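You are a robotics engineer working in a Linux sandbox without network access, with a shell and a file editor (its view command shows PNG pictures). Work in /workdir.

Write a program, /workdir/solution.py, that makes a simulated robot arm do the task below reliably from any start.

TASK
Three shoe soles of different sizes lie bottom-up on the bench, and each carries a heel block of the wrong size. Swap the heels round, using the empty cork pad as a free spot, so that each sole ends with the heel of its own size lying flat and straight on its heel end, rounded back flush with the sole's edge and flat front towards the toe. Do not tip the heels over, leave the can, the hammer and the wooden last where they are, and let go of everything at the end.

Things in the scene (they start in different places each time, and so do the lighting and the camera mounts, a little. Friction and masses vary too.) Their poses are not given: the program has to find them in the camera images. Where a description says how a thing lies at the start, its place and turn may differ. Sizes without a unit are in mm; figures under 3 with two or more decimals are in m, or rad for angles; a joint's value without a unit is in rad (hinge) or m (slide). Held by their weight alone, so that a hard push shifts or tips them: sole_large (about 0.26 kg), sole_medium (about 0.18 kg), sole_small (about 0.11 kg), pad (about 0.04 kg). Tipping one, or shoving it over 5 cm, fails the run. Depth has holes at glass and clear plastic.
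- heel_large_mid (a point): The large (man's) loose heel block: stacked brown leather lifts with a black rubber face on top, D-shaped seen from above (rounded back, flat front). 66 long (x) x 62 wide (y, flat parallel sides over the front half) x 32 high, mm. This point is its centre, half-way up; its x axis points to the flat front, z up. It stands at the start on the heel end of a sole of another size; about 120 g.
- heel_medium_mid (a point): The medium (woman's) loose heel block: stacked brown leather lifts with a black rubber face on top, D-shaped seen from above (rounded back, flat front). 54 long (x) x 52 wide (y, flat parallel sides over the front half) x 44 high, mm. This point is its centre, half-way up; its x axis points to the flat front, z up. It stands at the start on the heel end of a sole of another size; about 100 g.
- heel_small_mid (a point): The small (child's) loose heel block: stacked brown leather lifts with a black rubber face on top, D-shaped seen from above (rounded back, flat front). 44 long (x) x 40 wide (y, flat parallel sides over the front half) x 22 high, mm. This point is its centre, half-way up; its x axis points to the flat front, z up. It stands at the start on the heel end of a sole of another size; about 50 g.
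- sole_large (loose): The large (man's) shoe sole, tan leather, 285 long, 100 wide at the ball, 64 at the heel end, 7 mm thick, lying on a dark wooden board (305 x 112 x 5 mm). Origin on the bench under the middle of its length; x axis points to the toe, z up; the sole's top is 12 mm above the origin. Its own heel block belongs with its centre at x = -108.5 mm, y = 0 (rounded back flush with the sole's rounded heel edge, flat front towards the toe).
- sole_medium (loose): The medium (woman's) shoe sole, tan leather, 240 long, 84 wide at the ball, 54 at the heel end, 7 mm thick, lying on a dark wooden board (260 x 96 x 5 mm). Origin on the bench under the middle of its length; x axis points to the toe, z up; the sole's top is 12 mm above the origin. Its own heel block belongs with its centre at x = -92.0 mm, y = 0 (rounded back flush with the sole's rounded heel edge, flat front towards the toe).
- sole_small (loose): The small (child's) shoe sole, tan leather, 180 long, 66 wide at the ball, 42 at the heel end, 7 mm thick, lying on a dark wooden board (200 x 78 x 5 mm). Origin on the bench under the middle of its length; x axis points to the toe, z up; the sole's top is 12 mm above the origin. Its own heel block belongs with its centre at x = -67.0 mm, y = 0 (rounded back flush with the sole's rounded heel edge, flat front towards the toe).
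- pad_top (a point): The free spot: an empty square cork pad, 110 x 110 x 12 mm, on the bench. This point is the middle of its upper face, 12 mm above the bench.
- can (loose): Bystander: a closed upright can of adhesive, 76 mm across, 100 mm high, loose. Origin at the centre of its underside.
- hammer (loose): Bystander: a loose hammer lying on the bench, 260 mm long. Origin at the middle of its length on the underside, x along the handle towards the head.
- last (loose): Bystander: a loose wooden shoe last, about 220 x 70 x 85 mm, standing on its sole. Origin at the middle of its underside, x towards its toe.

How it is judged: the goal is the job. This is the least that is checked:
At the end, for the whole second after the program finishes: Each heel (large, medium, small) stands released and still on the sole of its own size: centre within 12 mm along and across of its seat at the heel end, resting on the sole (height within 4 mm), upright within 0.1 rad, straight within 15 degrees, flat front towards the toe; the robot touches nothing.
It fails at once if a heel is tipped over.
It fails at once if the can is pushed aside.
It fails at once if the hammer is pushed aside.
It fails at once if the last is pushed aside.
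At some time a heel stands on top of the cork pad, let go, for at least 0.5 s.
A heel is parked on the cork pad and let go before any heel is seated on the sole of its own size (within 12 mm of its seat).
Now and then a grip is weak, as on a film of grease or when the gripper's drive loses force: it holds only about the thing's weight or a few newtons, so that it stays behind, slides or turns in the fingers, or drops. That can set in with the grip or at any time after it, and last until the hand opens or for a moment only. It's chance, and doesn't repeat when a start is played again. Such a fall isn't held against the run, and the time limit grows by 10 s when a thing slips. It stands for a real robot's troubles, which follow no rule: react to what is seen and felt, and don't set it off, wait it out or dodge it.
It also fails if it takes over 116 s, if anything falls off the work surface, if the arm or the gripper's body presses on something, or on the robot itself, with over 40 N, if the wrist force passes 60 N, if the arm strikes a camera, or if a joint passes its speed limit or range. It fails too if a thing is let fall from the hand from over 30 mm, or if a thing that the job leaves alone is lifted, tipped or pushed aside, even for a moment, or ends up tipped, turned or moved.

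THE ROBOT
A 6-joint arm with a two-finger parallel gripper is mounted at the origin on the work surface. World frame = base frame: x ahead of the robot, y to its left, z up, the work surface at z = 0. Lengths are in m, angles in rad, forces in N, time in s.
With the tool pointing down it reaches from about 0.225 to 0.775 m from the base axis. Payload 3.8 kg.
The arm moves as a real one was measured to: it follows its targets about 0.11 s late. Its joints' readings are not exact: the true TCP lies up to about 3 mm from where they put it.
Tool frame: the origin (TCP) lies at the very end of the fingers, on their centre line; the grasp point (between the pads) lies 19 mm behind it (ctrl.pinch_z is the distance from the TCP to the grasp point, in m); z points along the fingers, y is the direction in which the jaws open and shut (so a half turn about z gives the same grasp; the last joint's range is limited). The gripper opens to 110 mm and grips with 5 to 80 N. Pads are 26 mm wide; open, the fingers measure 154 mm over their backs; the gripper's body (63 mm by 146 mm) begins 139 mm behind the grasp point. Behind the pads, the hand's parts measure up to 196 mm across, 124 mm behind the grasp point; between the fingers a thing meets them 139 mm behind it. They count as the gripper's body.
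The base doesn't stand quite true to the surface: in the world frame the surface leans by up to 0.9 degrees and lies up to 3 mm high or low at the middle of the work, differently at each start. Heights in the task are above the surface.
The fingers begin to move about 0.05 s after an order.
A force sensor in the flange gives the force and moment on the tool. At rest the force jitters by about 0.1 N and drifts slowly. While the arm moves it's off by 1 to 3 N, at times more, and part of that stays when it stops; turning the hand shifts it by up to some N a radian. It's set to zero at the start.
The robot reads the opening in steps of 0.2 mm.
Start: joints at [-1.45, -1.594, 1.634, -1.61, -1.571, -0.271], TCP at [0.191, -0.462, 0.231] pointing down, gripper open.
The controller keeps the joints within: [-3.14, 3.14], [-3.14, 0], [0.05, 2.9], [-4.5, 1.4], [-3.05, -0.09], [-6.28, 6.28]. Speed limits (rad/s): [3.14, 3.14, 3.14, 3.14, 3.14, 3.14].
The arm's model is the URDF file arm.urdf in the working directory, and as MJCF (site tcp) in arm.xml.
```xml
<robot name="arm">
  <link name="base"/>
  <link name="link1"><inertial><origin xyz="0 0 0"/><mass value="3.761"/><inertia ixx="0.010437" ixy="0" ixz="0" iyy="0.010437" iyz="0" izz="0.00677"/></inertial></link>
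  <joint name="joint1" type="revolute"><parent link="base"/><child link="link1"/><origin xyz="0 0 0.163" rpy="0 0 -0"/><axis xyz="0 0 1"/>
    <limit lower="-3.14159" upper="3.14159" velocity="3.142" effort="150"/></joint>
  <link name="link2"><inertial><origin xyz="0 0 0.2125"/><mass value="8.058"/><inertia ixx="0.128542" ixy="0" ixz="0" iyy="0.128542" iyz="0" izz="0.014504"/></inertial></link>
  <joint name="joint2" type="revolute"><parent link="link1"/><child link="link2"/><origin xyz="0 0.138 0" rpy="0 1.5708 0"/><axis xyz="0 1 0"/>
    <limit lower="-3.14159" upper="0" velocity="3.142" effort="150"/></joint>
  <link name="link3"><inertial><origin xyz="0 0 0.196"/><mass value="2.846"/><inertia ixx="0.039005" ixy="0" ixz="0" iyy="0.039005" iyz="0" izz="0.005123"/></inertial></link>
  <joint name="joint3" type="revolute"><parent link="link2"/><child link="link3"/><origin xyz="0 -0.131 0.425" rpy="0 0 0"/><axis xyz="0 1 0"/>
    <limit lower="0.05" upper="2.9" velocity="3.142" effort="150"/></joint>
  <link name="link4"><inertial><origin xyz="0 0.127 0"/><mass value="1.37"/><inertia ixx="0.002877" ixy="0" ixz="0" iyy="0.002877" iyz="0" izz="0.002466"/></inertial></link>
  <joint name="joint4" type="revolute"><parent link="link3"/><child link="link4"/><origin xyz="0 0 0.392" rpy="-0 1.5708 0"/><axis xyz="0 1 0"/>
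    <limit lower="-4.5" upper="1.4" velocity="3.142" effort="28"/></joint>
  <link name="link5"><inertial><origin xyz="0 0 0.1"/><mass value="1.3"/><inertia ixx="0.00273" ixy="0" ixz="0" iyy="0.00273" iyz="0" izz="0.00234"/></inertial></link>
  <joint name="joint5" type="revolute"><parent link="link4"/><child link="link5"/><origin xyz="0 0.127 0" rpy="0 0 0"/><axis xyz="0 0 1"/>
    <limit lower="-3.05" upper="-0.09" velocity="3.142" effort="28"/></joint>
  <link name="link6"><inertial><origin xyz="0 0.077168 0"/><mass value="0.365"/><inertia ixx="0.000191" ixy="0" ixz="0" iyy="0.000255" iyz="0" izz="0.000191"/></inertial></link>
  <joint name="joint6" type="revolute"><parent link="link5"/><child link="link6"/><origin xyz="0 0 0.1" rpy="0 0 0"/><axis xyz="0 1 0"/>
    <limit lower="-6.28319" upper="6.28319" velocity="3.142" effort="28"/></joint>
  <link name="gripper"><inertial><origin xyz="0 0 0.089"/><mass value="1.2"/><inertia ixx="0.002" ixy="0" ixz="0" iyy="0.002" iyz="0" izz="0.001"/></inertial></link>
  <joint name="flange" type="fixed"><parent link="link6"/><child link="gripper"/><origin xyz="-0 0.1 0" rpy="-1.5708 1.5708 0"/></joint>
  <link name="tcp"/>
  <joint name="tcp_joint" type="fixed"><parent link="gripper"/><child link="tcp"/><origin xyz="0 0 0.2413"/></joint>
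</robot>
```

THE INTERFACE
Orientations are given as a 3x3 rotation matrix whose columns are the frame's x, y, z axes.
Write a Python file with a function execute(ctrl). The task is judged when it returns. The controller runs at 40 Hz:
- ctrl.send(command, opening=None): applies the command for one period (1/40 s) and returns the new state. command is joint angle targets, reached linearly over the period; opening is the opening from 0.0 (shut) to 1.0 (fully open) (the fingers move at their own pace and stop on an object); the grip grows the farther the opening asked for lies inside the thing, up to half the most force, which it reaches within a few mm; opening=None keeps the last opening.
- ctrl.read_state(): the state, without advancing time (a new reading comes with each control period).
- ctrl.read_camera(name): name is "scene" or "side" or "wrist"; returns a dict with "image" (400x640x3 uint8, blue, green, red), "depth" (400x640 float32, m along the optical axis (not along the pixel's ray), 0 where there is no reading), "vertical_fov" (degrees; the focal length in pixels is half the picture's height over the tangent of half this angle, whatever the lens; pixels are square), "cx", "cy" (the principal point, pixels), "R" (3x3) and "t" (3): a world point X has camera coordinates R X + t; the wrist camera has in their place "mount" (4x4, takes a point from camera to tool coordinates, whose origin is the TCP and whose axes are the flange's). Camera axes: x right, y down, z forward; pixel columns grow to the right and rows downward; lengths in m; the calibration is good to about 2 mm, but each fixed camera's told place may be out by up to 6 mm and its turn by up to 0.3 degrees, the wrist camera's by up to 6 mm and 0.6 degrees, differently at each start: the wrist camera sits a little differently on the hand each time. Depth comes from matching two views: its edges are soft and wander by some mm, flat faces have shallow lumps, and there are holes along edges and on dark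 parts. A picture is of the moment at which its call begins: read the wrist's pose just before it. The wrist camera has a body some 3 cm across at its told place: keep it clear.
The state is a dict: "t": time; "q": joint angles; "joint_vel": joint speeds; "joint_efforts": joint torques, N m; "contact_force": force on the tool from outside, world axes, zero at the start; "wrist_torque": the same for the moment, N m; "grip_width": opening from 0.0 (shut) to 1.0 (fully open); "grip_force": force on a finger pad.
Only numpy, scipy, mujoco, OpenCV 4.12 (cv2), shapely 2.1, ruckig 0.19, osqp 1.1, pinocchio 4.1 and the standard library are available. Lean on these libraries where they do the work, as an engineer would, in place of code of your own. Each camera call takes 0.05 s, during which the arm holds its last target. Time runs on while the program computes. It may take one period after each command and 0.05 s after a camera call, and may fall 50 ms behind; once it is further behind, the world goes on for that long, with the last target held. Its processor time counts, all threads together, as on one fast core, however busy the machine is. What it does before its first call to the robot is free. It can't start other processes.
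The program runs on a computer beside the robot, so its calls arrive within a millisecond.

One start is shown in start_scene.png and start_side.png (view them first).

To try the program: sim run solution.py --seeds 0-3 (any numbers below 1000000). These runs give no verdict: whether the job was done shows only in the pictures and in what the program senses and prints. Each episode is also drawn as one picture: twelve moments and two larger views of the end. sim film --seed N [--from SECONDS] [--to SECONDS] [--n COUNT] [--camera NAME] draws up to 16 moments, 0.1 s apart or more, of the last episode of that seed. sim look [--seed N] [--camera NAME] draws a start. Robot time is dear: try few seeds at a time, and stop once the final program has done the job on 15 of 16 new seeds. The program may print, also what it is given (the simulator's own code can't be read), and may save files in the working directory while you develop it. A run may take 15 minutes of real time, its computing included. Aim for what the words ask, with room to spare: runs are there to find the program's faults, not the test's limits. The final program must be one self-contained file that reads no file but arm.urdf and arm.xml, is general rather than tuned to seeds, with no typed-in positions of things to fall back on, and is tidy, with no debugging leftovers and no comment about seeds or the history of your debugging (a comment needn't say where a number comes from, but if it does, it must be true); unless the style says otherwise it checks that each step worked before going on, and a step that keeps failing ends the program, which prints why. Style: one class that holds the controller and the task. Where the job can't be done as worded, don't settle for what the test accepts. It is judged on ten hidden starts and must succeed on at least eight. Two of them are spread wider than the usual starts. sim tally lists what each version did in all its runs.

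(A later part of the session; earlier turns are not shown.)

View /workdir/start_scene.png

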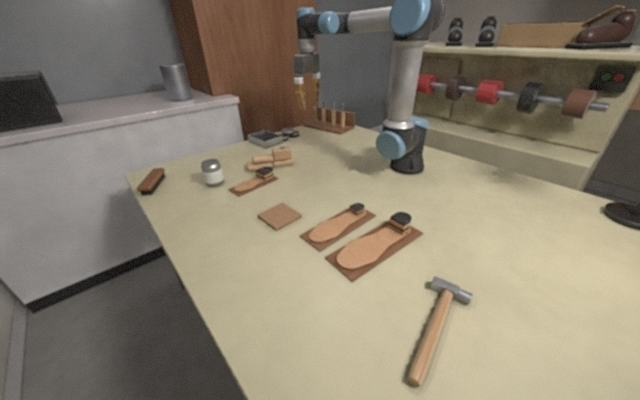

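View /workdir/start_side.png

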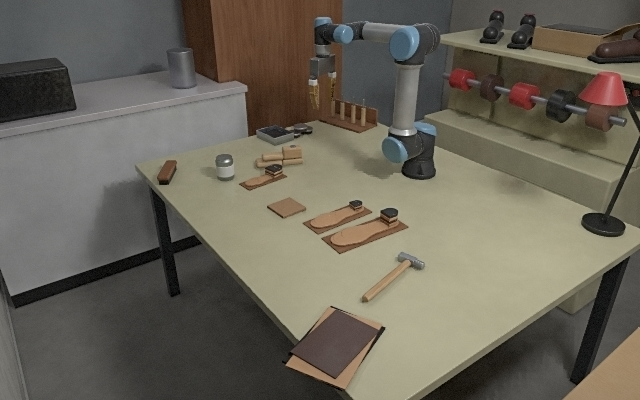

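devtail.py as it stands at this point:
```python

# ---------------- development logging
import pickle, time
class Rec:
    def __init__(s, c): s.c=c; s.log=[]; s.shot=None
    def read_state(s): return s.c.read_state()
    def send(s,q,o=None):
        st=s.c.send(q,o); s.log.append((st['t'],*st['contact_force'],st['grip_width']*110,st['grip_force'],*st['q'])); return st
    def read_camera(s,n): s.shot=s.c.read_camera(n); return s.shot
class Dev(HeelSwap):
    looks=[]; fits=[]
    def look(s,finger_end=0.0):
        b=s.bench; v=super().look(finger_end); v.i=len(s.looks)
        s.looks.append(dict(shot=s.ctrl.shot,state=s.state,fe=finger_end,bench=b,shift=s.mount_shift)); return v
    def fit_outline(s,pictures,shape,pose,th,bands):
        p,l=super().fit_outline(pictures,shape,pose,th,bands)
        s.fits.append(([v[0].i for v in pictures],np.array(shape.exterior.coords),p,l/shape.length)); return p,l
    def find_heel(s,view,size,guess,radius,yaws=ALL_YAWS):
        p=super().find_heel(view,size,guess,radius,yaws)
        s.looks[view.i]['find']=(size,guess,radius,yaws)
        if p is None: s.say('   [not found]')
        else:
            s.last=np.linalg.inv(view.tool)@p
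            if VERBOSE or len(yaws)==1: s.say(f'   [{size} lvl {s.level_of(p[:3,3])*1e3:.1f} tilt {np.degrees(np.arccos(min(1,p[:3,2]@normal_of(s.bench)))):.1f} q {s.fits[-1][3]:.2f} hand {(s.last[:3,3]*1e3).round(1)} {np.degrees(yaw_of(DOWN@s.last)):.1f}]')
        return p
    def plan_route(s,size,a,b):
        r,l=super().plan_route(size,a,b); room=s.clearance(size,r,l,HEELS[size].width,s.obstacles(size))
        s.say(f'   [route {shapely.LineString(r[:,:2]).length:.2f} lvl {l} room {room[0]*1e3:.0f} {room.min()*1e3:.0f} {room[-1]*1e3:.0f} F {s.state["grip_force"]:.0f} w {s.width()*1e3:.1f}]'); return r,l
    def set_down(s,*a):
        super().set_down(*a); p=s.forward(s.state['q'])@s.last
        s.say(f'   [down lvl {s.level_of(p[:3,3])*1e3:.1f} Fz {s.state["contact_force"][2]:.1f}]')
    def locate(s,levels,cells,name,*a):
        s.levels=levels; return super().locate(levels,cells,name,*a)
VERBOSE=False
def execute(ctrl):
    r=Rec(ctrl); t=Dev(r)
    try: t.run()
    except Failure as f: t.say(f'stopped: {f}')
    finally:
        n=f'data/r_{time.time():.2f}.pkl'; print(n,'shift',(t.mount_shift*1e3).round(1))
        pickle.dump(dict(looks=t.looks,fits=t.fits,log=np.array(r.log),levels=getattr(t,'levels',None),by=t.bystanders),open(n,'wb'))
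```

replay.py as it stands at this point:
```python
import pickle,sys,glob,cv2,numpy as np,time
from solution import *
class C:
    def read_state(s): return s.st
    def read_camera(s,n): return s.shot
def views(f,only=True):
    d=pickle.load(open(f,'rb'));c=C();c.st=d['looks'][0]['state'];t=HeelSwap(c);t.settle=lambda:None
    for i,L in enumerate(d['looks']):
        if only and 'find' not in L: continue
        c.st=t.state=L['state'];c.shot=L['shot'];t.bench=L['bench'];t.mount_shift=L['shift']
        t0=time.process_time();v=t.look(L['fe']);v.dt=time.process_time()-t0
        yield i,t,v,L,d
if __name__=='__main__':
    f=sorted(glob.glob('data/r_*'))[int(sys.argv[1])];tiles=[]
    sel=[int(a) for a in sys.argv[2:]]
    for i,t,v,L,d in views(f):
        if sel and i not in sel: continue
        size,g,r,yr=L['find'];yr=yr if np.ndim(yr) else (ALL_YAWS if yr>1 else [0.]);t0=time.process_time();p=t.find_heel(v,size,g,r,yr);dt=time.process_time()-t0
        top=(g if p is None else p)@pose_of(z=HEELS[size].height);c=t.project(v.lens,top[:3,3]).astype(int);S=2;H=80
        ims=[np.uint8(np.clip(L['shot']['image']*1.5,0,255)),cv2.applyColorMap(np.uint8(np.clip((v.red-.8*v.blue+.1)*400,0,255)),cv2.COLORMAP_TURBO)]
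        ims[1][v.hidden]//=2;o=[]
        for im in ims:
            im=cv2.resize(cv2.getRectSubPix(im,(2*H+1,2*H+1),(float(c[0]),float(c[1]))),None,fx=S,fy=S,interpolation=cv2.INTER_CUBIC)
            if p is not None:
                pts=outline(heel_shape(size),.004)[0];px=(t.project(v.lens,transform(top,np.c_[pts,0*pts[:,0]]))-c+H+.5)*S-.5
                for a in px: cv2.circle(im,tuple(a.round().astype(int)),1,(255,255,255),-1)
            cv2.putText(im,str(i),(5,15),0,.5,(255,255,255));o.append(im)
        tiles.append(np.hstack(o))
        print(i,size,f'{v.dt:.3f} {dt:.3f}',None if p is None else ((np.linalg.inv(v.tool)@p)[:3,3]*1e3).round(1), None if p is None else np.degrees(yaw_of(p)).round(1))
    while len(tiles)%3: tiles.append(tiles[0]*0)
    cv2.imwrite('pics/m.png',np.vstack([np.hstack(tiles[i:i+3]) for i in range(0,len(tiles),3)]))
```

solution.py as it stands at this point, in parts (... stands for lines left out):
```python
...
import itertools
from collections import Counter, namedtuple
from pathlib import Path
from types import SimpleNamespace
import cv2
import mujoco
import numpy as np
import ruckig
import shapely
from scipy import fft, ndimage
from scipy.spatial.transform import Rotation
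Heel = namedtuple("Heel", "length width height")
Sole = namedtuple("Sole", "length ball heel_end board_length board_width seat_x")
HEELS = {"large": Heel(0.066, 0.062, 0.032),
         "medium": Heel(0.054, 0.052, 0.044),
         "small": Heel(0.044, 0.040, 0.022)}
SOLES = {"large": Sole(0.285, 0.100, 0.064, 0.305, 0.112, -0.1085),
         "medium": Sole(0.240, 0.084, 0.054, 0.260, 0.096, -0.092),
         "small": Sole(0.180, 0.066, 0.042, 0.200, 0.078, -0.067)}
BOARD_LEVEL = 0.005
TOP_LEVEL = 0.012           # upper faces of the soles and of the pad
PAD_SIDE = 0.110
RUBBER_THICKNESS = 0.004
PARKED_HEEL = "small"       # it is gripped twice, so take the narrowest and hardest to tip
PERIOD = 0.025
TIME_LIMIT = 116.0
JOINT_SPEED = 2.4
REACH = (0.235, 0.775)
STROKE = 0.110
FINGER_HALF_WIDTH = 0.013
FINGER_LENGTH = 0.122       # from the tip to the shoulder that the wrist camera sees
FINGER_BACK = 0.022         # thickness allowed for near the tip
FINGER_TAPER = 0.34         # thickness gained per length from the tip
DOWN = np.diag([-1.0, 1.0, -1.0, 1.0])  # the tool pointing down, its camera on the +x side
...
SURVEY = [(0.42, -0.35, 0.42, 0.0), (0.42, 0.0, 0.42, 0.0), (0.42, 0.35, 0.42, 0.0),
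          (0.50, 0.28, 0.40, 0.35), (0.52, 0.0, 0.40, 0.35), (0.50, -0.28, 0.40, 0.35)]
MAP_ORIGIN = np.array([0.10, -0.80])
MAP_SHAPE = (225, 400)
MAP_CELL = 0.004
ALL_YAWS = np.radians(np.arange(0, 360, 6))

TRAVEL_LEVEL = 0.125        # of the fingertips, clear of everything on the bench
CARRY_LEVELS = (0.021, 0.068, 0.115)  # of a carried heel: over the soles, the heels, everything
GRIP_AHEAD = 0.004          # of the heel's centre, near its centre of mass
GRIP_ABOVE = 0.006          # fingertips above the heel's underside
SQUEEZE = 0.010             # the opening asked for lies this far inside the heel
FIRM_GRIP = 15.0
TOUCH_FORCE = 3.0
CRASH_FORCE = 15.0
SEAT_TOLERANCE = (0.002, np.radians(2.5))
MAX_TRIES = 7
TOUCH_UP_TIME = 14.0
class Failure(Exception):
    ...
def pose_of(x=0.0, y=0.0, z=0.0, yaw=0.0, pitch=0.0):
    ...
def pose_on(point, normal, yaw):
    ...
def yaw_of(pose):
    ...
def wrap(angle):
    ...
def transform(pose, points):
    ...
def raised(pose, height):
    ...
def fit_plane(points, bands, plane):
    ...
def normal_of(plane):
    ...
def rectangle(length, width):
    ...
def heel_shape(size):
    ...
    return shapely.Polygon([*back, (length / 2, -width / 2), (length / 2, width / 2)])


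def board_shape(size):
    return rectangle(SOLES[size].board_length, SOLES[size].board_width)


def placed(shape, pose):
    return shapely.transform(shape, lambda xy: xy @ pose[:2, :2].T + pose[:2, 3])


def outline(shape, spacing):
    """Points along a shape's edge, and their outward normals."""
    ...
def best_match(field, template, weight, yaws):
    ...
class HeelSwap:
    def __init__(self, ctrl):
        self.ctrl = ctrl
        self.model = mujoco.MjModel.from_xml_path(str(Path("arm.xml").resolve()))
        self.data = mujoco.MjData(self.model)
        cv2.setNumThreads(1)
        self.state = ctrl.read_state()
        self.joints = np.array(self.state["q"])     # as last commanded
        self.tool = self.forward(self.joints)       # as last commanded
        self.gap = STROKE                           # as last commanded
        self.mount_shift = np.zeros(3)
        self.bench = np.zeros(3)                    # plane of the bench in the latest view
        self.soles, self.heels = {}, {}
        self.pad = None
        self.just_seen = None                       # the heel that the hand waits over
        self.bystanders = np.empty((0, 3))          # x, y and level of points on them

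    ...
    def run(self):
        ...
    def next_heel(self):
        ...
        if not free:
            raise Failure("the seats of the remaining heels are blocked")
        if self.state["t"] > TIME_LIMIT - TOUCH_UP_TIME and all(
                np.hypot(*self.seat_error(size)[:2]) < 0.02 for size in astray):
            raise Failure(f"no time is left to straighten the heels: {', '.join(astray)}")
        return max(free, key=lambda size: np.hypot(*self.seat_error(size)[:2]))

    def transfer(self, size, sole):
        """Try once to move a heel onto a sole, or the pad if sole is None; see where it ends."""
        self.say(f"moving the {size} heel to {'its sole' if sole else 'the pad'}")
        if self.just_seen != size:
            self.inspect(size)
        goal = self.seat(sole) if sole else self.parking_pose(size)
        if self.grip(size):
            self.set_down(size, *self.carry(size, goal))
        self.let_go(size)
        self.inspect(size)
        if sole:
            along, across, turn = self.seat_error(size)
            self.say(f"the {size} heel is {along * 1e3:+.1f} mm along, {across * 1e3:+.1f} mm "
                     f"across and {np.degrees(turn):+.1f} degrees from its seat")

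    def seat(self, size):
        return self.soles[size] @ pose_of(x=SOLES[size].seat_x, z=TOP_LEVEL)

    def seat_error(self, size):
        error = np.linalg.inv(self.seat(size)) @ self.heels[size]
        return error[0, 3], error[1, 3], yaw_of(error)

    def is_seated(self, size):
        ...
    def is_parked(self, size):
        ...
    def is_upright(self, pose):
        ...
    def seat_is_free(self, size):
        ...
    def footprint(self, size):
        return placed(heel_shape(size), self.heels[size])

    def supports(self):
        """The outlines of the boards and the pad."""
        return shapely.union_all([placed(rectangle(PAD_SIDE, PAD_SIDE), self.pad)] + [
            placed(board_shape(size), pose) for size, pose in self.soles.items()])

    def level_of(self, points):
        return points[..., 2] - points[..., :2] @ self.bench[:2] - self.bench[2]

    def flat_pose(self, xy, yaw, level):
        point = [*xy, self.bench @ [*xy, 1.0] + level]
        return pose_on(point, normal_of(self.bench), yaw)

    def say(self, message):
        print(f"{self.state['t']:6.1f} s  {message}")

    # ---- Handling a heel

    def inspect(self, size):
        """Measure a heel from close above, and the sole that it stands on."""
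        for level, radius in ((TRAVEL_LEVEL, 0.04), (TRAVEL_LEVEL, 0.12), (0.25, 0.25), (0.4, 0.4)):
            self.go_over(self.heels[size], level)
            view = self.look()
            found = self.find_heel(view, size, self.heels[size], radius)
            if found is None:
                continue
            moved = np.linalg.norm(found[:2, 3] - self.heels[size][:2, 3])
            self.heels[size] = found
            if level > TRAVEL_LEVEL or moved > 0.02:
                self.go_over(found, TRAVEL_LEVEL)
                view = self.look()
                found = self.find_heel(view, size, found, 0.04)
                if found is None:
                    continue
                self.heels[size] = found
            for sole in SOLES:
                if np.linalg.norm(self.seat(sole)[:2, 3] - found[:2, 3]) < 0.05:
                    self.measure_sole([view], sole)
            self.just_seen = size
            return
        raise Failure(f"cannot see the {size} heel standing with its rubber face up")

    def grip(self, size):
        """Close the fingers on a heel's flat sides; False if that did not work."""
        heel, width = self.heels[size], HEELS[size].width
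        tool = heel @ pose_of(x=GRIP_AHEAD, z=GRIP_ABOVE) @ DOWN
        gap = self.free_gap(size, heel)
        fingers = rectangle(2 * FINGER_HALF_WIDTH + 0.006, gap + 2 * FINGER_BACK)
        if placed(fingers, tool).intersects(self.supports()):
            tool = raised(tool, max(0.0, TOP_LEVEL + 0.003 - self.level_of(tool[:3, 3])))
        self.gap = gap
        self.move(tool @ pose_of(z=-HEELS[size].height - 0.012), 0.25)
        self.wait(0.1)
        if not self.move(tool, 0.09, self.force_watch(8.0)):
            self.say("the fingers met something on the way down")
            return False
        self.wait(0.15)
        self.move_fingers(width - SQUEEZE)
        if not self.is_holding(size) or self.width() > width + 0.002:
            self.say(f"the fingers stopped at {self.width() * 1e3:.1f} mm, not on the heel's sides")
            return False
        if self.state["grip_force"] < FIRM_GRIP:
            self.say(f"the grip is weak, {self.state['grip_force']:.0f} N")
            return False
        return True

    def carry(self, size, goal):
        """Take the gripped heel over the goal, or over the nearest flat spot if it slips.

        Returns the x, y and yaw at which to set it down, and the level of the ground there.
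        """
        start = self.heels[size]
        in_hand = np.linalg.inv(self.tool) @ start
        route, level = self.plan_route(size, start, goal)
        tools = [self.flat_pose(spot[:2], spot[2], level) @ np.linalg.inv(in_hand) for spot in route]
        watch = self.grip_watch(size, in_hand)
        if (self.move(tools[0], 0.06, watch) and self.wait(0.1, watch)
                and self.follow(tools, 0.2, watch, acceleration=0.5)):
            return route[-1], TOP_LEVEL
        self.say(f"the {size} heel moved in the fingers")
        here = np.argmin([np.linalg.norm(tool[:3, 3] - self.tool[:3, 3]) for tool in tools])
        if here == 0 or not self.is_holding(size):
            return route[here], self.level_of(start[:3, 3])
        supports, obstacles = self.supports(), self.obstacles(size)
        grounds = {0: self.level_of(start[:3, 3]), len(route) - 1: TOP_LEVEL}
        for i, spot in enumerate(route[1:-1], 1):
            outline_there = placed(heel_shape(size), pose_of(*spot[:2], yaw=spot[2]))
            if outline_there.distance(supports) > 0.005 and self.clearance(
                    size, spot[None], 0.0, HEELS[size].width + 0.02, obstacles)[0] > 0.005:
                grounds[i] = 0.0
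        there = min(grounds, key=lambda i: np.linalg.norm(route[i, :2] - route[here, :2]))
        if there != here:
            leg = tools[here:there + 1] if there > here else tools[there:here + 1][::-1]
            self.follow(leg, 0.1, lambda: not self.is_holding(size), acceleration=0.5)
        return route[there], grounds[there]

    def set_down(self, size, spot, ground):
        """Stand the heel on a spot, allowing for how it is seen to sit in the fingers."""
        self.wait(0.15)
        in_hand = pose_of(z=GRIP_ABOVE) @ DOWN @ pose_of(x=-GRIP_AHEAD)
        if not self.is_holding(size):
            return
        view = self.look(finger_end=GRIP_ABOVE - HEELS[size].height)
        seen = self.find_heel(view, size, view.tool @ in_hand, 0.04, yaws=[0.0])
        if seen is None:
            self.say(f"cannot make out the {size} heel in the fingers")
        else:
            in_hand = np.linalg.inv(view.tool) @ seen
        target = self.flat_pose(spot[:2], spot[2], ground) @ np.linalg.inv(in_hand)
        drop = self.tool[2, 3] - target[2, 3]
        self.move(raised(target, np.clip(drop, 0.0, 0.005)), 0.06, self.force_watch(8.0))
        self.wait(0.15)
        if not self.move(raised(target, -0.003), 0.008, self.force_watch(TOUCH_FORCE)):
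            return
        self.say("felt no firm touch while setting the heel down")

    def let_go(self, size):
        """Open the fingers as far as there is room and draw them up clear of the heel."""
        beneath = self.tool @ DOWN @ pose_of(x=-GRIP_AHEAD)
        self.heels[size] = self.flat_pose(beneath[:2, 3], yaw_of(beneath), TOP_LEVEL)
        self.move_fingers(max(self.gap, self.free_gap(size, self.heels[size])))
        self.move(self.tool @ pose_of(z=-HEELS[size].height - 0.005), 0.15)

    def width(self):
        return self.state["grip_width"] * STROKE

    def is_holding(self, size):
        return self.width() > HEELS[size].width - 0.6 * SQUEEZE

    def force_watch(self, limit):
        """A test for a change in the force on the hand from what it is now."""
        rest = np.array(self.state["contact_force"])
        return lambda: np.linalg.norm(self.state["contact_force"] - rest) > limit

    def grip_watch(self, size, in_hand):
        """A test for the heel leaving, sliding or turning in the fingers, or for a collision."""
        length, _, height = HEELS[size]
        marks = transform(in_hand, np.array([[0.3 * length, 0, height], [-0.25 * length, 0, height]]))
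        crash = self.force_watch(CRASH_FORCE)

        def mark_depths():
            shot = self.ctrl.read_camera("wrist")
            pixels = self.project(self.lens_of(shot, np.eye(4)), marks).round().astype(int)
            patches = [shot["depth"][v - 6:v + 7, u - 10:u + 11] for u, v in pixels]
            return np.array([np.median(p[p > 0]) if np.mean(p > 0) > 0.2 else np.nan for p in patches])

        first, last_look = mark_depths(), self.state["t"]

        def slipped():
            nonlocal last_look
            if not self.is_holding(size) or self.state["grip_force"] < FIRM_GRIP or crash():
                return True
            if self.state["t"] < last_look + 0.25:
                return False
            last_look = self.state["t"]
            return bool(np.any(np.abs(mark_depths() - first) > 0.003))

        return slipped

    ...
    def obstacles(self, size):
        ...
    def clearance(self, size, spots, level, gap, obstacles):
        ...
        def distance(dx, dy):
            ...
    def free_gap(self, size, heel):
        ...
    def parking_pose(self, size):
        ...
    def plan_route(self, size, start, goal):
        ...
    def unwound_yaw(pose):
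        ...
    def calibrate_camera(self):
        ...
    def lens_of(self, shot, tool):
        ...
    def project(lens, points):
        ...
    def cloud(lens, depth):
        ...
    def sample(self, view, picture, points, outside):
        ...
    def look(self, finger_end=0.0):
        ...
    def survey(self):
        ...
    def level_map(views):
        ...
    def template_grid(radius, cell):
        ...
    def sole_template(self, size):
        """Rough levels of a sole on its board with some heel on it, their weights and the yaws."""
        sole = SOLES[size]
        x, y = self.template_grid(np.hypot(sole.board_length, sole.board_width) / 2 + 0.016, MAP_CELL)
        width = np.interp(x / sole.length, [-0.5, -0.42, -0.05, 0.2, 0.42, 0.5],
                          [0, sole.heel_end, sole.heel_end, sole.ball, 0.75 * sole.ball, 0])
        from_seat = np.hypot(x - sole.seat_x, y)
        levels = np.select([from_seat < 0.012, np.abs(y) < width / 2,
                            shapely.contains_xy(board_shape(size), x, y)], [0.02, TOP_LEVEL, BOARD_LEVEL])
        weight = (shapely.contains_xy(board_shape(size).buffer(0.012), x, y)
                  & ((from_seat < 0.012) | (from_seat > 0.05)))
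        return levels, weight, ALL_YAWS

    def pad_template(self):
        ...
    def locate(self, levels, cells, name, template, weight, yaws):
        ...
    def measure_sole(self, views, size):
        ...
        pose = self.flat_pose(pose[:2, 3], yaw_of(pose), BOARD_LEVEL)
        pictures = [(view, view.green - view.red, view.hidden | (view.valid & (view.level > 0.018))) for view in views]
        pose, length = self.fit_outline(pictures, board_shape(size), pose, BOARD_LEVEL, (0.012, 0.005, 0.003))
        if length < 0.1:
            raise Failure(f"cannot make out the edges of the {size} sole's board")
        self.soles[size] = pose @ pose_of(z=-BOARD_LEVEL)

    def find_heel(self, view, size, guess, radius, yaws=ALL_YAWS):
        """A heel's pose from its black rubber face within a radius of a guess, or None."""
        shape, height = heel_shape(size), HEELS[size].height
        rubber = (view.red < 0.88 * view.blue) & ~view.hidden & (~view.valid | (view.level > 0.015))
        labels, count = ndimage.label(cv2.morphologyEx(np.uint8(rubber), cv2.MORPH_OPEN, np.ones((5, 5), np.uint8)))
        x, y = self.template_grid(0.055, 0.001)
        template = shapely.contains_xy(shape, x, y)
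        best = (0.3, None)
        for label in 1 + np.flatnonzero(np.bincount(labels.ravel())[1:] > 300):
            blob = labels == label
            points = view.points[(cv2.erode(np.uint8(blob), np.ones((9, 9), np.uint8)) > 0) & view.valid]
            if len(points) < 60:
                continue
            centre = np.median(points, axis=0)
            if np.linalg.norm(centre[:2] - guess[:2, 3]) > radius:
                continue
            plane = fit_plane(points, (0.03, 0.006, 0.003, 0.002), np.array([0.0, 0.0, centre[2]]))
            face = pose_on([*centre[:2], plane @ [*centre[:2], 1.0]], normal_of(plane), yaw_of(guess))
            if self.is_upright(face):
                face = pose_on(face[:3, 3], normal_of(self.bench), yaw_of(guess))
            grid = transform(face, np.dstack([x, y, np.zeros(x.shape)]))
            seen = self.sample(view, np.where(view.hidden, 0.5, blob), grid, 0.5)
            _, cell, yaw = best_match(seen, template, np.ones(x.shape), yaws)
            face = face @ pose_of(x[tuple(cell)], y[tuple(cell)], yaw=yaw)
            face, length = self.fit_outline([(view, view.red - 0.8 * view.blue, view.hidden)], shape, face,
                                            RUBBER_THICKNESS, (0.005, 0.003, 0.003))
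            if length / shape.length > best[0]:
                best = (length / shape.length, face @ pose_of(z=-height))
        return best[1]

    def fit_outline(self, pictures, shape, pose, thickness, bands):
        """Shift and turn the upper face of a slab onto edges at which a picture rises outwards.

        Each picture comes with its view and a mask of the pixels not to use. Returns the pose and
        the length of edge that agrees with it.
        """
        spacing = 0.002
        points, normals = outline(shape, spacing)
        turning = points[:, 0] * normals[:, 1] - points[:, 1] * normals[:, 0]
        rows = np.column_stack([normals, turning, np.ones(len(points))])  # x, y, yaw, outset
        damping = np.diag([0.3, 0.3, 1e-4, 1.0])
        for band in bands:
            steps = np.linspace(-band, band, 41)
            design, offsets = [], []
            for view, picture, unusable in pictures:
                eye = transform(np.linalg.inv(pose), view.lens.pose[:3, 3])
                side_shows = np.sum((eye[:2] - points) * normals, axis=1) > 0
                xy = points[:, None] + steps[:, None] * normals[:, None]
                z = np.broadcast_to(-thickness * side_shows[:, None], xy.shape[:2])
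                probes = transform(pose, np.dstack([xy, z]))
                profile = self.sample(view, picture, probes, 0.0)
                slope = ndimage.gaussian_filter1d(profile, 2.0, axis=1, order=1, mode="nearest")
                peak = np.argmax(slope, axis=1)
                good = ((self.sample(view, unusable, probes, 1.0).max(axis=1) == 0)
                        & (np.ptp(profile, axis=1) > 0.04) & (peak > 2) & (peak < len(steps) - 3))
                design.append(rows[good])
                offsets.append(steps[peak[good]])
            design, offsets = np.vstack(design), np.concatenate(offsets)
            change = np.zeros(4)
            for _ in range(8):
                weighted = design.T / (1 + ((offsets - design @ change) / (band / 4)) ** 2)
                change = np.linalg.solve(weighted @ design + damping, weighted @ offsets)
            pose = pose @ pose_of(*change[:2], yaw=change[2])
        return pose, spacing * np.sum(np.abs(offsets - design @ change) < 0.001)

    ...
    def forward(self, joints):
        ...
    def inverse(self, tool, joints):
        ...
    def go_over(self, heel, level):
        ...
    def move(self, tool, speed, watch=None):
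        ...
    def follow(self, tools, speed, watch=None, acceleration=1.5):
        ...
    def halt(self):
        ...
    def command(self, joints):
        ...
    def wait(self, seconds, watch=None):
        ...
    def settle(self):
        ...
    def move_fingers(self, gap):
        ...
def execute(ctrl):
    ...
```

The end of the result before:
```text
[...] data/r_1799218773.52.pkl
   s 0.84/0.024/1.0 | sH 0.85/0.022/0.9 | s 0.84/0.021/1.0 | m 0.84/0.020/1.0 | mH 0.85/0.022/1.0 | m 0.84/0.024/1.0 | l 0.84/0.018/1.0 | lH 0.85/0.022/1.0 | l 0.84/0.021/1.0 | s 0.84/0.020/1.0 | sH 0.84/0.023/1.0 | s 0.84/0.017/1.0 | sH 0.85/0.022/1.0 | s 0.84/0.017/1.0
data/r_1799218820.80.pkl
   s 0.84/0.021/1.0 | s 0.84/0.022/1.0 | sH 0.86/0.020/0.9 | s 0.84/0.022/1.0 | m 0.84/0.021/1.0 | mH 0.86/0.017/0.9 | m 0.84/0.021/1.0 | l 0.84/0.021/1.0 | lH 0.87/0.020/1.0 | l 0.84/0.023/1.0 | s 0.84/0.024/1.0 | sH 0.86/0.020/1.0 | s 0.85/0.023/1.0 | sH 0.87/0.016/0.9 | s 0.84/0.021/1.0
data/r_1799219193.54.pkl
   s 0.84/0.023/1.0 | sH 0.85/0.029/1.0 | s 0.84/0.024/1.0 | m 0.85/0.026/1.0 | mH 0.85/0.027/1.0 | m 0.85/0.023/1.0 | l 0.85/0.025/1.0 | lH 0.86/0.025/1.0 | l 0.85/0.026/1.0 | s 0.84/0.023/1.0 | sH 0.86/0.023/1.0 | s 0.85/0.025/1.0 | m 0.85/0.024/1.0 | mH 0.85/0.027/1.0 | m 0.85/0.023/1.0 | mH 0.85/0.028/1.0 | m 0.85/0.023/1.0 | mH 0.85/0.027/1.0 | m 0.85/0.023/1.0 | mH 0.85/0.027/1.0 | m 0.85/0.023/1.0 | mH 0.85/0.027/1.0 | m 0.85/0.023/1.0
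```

```bash
cd /workdir; python - <<'E'
s=open('solution.py').read()
def rep(a,b):
    global s
    assert s.count(a)==1,(s.count(a),a); s=s.replace(a,b)
def between(a,b,new):
    global s
    i=s.index(a);j=s.index(b,i); s=s[:i]+new+s[j:]

rep('''def placed(shape''','''def sole_shape(size):
    """A rough outline of the leather."""
    sole = SOLES[size]
    x = sole.length * np.array([-0.5, -0.46, -0.39, -0.05, 0.2, 0.42, 0.5])
    y = np.array([0.3 * sole.heel_end, 0.75 * sole.heel_end, sole.heel_end, sole.heel_end,
                  sole.ball, 0.75 * sole.ball, 0.25 * sole.ball]) / 2
    return shapely.Polygon([*zip(x, -y), *zip(x[::-1], y[::-1])])


def placed(shape''')
between('''        width = np.interp(x / sole.length''','''        weight = (''','''        from_seat = np.hypot(x - sole.seat_x, y)
        levels = np.select([from_seat < 0.012, shapely.contains_xy(sole_shape(size), x, y),
                            shapely.contains_xy(board_shape(size), x, y)], [0.02, TOP_LEVEL, BOARD_LEVEL])
''')
rep("        self.mount_shift = np.zeros(3)\n","""        self.mount_shift = np.zeros(3)
        self.sideways_bias = 0.0                    # how far left of the truth a heel is seen
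""")
between("    def transfer(","    def seat(",'''    def transfer(self, size, sole):
        """Try once to move a heel onto a sole, or the pad if sole is None; see where it ends."""
        self.say(f"moving the {size} heel to {'its sole' if sole else 'the pad'}")
        if self.just_seen != size:
            self.inspect(size)
        goal = self.seat(sole) if sole else self.parking_pose(size)
        arrived = self.grip(size) and self.carry(size, goal)
        self.let_go(size)
        self.inspect(size)
        sideways = (np.linalg.inv(goal) @ self.heels[size])[1, 3]
        if arrived and abs(sideways) < 0.004:
            self.sideways_bias += 0.7 * sideways
        if sole and arrived:
            along, across, turn = self.seat_error(size)
            self.say(f"the {size} heel is {along * 1e3:+.1f} mm along, {across * 1e3:+.1f} mm "
                     f"across and {np.degrees(turn):+.1f} degrees from its seat")

''')
rep('''    def level_of(self''','''    def ground_under(self, shape):
        """The highest level of the bench, boards, soles and pad within an outline."""
        tops = [placed(sole_shape(size), pose) for size, pose in self.soles.items()]
        if shape.intersects(shapely.union_all([*tops, placed(rectangle(PAD_SIDE, PAD_SIDE), self.pad)])):
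            return TOP_LEVEL
        return BOARD_LEVEL if shape.intersects(self.supports()) else 0.0

    def level_of(self''')
between("    def inspect(","    def width(",'''    def inspect(self, size):
        """Measure a heel from close above, and the sole that it stands on."""
        for level, radius in ((TRAVEL_LEVEL, 0.12), (0.25, 0.2), (0.35, 0.35)):
            self.go_over(self.heels[size], level)
            view = self.look()
            found = self.find_heel(view, size, self.heels[size], radius)
            if found is not None and (
                    level > TRAVEL_LEVEL or np.linalg.norm(found[:2, 3] - self.heels[size][:2, 3]) > 0.02):
                self.go_over(found, TRAVEL_LEVEL)
                view = self.look()
                found = self.find_heel(view, size, found, 0.03)
            if found is not None:
                break
        else:
            raise Failure(f"cannot see the {size} heel standing with its rubber face up")
        self.heels[size], self.just_seen = found, size
        for sole in SOLES:
            if np.linalg.norm(self.seat(sole)[:2, 3] - found[:2, 3]) < 0.05:
                self.measure_sole([view], sole)

    def grip(self, size):
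        """Close the fingers on a heel's flat sides; False if that did not work."""
        heel, width = self.heels[size], HEELS[size].width
        self.gap = self.free_gap(size, heel)
        hand = heel @ pose_of(GRIP_AHEAD, -self.sideways_bias, GRIP_ABOVE)
        for side in (-1, 1):
            tip = transform(hand, np.array([(x, side * y, 0.0) for x in (-FINGER_HALF_WIDTH, FINGER_HALF_WIDTH)
                                            for y in (width / 2, self.gap / 2 + FINGER_BACK / 2)]))
            ground = self.ground_under(shapely.MultiPoint(tip[:, :2]).convex_hull.buffer(0.003))
            hand = hand @ pose_of(z=max(0.0, ground + 0.003 - self.level_of(tip).min()))
        self.move(hand @ pose_of(z=HEELS[size].height + 0.012) @ DOWN, 0.25)
        self.wait(0.1)
        if not self.move(hand @ DOWN, 0.07, self.force_watch(8.0)):
            self.say("the fingers met something on the way down")
            return False
        self.wait(0.15)
        self.move_fingers(width - SQUEEZE)
        if not self.is_holding(size) or self.width() > width + 0.002:
            self.say(f"the fingers stopped at {self.width() * 1e3:.1f} mm, not on the heel's sides")
            return False
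        if self.state["grip_force"] < FIRM_GRIP:
            self.say(f"the grip is weak, {self.state['grip_force']:.0f} N")
            return False
        return True

    def carry(self, size, goal):
        """Stand the gripped heel on the goal. If it slips, stand it close by and return False."""
        start = self.heels[size]
        held = np.linalg.inv(self.tool @ DOWN) @ start
        route, level = self.plan_route(size, start, goal)
        tools = [self.flat_pose(spot[:2], spot[2], level) @ np.linalg.inv(held) @ DOWN for spot in route]
        watch = self.grip_watch(size, held)
        arrived = (self.move(tools[0], 0.06, watch) and self.wait(0.1, watch)
                   and self.follow(tools, 0.2, watch, acceleration=0.5))
        if not arrived:
            self.say(f"the {size} heel's grip was disturbed on the way")
        held = self.see_held(size, held)
        if not self.is_holding(size):
            self.say(f"the {size} heel has left the fingers")
            return False
        if arrived:
            self.set_down(size, held, route[-1], TOP_LEVEL)
        else:
            self.rescue(size, held, route, tools)
        return arrived

    def rescue(self, size, held, route, tools):
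        """Stand a slipping heel on the nearest flat spot of its route, or where it is if it drags."""
        heel = self.tool @ DOWN @ held
        spot = np.array([*heel[:2, 3], yaw_of(self.tool @ DOWN)])
        here = np.argmin([np.linalg.norm(tool[:3, 3] - self.tool[:3, 3]) for tool in tools])
        supports = self.supports()
        room = self.clearance(size, route, 0.0, HEELS[size].width + 0.01, self.obstacles(size))
        flat = [i for i, (x, y, yaw) in enumerate(route) if i in (0, len(route) - 1) or (
            room[i] > 0.005 and placed(heel_shape(size), pose_of(x, y, yaw=yaw)).distance(supports) > 0.005)]
        there = min(flat, key=lambda i: np.linalg.norm(route[i, :2] - route[here, :2]))
        if there != here and self.lowest_level(size, heel) > TOP_LEVEL + 0.002:
            leg = tools[here:there + 1] if there > here else tools[there:here + 1][::-1]
            self.follow(leg, 0.1, self.grip_watch(size, held, least_force=0.0), acceleration=0.5)
            held = self.see_held(size, held)
            spot = np.array([*(self.tool @ DOWN @ held)[:2, 3], yaw_of(self.tool @ DOWN)])
        if self.is_holding(size):
            base = placed(heel_shape(size), pose_of(*spot[:2], yaw=spot[2]))
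            self.set_down(size, held, spot, self.ground_under(base))

    def lowest_level(self, size, heel):
        rim = shapely.get_coordinates(heel_shape(size))
        return self.level_of(transform(heel, np.column_stack([rim, np.zeros(len(rim))]))).min()

    def see_held(self, size, held):
        """The heel's pose in the hand, brought up to date if it is seen to have slid or pitched."""
        view = self.look(finger_end=min(0.0, -held[2, 3] - HEELS[size].height))
        hand = view.tool @ DOWN
        seen = self.find_heel(view, size, hand @ held, 0.04, in_hand=True)
        if seen is None:
            self.say(f"cannot make out the {size} heel in the fingers")
            return held
        seen = np.linalg.inv(hand) @ seen
        pitch = np.arctan2(seen[0, 2], seen[2, 2])
        if np.linalg.norm((seen - held)[[0, 2], 3]) < 0.002 and abs(pitch) < 0.07:
            return held
        return pose_of(seen[0, 3], held[1, 3], seen[2, 3], pitch=pitch)

    def set_down(self, size, held, spot, ground):
        """Lower the heel on a spot (x, y, yaw) until it touches, levelling it if it has pitched."""
        pitch = np.clip(np.arctan2(held[0, 2], held[2, 2]), -MAX_LEVELLING, MAX_LEVELLING)
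        hand = self.flat_pose(spot[:2], spot[2], ground) @ np.linalg.inv(pose_of(*held[:3, 3], pitch=pitch))
        lowest = min(self.lowest_level(size, hand @ held),
                     self.level_of(hand[:3, 3]) - FINGER_HALF_WIDTH * abs(np.sin(pitch)) - 0.003)
        tool = raised(hand @ DOWN, ground - lowest)
        self.move(raised(tool, np.clip(self.tool[2, 3] - tool[2, 3], 0.0, 0.004)), 0.06, self.force_watch(8.0))
        self.wait(0.15)
        if self.move(raised(tool, -0.003), 0.008, self.force_watch(TOUCH_FORCE)):
            self.say("felt no firm touch while setting the heel down")

    def let_go(self, size):
        """Open the fingers as far as there is room and draw them up clear of the heel."""
        beneath = self.tool @ DOWN @ pose_of(x=-GRIP_AHEAD)
        self.heels[size] = self.flat_pose(beneath[:2, 3], yaw_of(beneath), TOP_LEVEL)
        self.move_fingers(max(self.gap, self.free_gap(size, self.heels[size])))
        self.move(self.tool @ pose_of(z=-HEELS[size].height - 0.005), 0.15)

''')
rep("SQUEEZE = 0.010","MAX_LEVELLING = 0.6         # how far the hand leans to level a heel that has pitched in it\nSQUEEZE = 0.010")
rep("def grip_watch(self, size, in_hand):","def grip_watch(self, size, held, least_force=FIRM_GRIP):")
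rep("transform(in_hand, np.array([[0.3","transform(DOWN @ held, np.array([[0.3")
rep('''self.state["grip_force"] < FIRM_GRIP or crash()''','''self.state["grip_force"] < least_force or crash()''')
between("    def find_heel(","    def fit_outline",'''    def find_heel(self, view, size, guess, radius, in_hand=False):
        """A heel's pose from its black rubber face within a radius of a guess, or None.

        In the hand, the jaws set the heel's yaw and hide its sides.
        """
        shape, height = heel_shape(size), HEELS[size].height
        brown = view.red - 0.8 * view.blue
        grey = (view.red < 1.05 * view.blue) & ~view.hidden & (~view.valid | (view.level > 0.015))
        labels, _ = ndimage.label(cv2.morphologyEx(np.uint8(grey), cv2.MORPH_OPEN, np.ones((5, 5), np.uint8)))
        x, y = self.template_grid(0.055, 0.001)
        best_share, best = 0.25 if in_hand else 0.65, None
        for label in 1 + np.flatnonzero(np.bincount(labels.ravel())[1:] > 300):
            blob = labels == label
            blob &= brown < np.median(brown[blob]) + 0.08
            points = view.points[(cv2.erode(np.uint8(blob), np.ones((7, 7), np.uint8)) > 0) & view.valid]
            if len(points) < 60:
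                continue
            centre = np.median(points, axis=0)
            if (np.linalg.norm(centre[:2] - guess[:2, 3]) > radius or not in_hand and np.any(
                    np.linalg.norm(self.bystanders[:, :2] - centre[:2], axis=1) < 2 * MAP_CELL)):
                continue
            plane = fit_plane(points, (0.03, 0.006, 0.003, 0.002), np.array([0.0, 0.0, centre[2]]))
            face = pose_on([*centre[:2], plane @ [*centre[:2], 1.0]], normal_of(plane), yaw_of(guess))
            if self.is_upright(face):
                face = pose_on(face[:3, 3], normal_of(self.bench), yaw_of(guess))
            grid = transform(face, np.dstack([x, y, np.zeros(x.shape)]))
            seen = self.sample(view, np.where(view.hidden, 0.5, blob), grid, 0.5)
            _, cell, yaw = best_match(seen, shapely.contains_xy(shape, x, y), np.ones(x.shape),
                                      [0.0] if in_hand else ALL_YAWS)
            face = face @ pose_of(x[tuple(cell)], y[tuple(cell)], yaw=yaw)
            face, length = self.fit_outline([(view, brown, view.hidden)], shape, face, RUBBER_THICKNESS,
                                            (0.005, 0.003, 0.003), may_turn=not in_hand)
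            if length / shape.length > best_share:
                best_share, best = length / shape.length, face @ pose_of(z=-height)
        return best

''')
rep("thickness, bands):","thickness, bands, may_turn=True):")
rep("0.3, 1e-4, 1.0]","0.3, 1e-4 if may_turn else 1e4, 1.0]")
open('solution.py','w').write(s)

s=open('devtail.py').read()
s=s.replace("th,bands):","th,bands,may_turn=True):").replace("th,bands)","th,bands,may_turn)").replace("yaws=ALL_YAWS","in_hand=False").replace("len(yaws)==1","in_hand").replace("yaws","in_hand")
s=s.replace("""super().set_down(*a); p=s.forward(s.state['q'])@s.last""","""super().set_down(*a); p=s.forward(s.state['q'])@DOWN@a[1]""").replace("{s.level_of(p[:3,3])*1e3:.1f} Fz","{s.level_of(p[:3,3])*1e3:.1f} bias {s.sideways_bias*1e3:.1f} Fz")
open('devtail.py','w').write(s)
E
sed -i "s/yr=yr if np.ndim(yr) else (ALL_YAWS if yr>1 else \[0.\]);/yr=bool(L['fe']) or yr is True;/" replay.py
cat > reg.py <<'E'
from replay import *
import sys
q=[0]
o=HeelSwap.fit_outline
def fo(s,p,sh,*a,**k):
    r=o(s,p,sh,*a,**k);q[0]=max(q[0],r[1]/sh.length);return r
HeelSwap.fit_outline=fo
for f in sorted(glob.glob('data/r_*'))[int(sys.argv[1]):]:
    print(f);out=[]
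    for i,t,v,L,d in views(f):
        size,g,r,yr=L['find'];H=bool(L['fe']) or yr is True;q[0]=0
        p=t.find_heel(v,size,g,r,H)
        out.append(f'{i}{size[0]}{"H" if H else ""} {q[0]:.2f}'+('!!' if p is None else '')+(str(((np.linalg.inv(v.tool)@p)[:3,3]*1e3).round(1)) if H and p is not None else ''))
    print('  ',' | '.join(out))
E
OMP_NUM_THREADS=1 python reg.py 0
```

```text
data/r_1799218319.43.pkl
   7s 0.93 | 8sH 0.53[ 3.  -0.1 14.8] | 9s 0.93 | 10s 0.93 | 11sH 0.45[4.5 0.1 5.8] | 12s 0.93 | 13m 0.94 | 14mH 0.58[ 3.9 -0.  15.1] | 15m 0.94 | 16l 0.95 | 17lH 0.65[ 3.2 -0.1  5.8] | 18l 0.95 | 19s 0.93 | 20sH 0.44[5.4 0.1 5.7] | 21s 0.93 | 22m 0.94 | 23mH 0.52[ 2.1 -0.   5.7] | 24m 0.94 | 25m 0.94 | 26mH 0.53[2.1 0.  5.8] | 27m 0.94
data/r_1799218683.56.pkl
   7s 0.93 | 8s 0.93 | 9s 0.93 | 10s 0.90 | 11s 0.31!! | 12s 0.31!! | 13s 0.00!! | 14s 0.27!! | 15s 0.34!! | 16s 0.29!! | 17s 0.62!! | 18s 0.32!! | 19s 0.00!! | 20s 0.25!! | 21s 0.33!! | 22s 0.32!! | 23s 0.85 | 24s 0.29!! | 25s 0.24!! | 26s 0.29!! | 27s 0.32!!
data/r_1799218746.42.pkl
   7s 0.93 | 8sH 0.46[4.2 0.2 5.6] | 9s 0.93 | 10m 0.94 | 11mH 0.59[3.  0.1 5.8] | 12m 0.94 | 13l 0.95 | 14lH 0.65[4.1 0.3 5.8] | 15l 0.95 | 16s 0.93 | 17sH 0.46[3.7 0.4 5.6] | 18s 0.93
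data/r_1799218773.52.pkl
   7s 0.93 | 8sH 0.45[3.8 0.4 6.2] | 9s 0.92 | 10m 0.94 | 11mH 0.52[3.8 0.4 6.3] | 12m 0.94 | 13l 0.95 | 14lH 0.65[3.6 0.5 6.3] | 15l 0.95 | 16s 0.93 | 17sH 0.44[3.8 0.4 6.2] | 18s 0.93 | 19sH 0.44[3.9 0.5 6.3] | 20s 0.93
data/r_1799218820.80.pkl
   7s 0.93 | 8s 0.93 | 9sH 0.44[4.2 0.1 6.3] | 10s 0.93 | 11m 0.94 | 12mH 0.51[3.9 0.  6.3] | 13m 0.94 | 14l 0.94 | 15lH 0.65[ 4.  -0.1  6.3] | 16l 0.95 | 17s 0.93 | 18sH 0.44[2.5 0.1 9.7] | 19s 0.93 | 20sH 0.45[ 3.9 -0.3  6.2] | 21s 0.93
data/r_1799219193.54.pkl
   7s 0.93 | 8sH 0.46[4.1 0.4 6.2] | 9s 0.93 | 10m 0.94 | 11mH 0.53[3.1 0.5 6.2] | 12m 0.94 | 13l 0.95 | 14lH 0.65[3.9 0.5 6. ] | 15l 0.95 | 16s 0.93 | 17sH 0.48[4.2 0.4 6.2] | 18s 0.93 | 19m 0.94 | 20mH 0.54[3.2 0.5 6.1] | 21m 0.94 | 22mH 0.55[3.1 0.4 6.1] | 23m 0.94 | 24mH 0.53[3.1 0.5 6.1] | 25m 0.94 | 26mH 0.53[3.2 0.5 6.1] | 27m 0.94 | 28mH 0.54[3.1 0.5 6.1] | 29m 0.94
```

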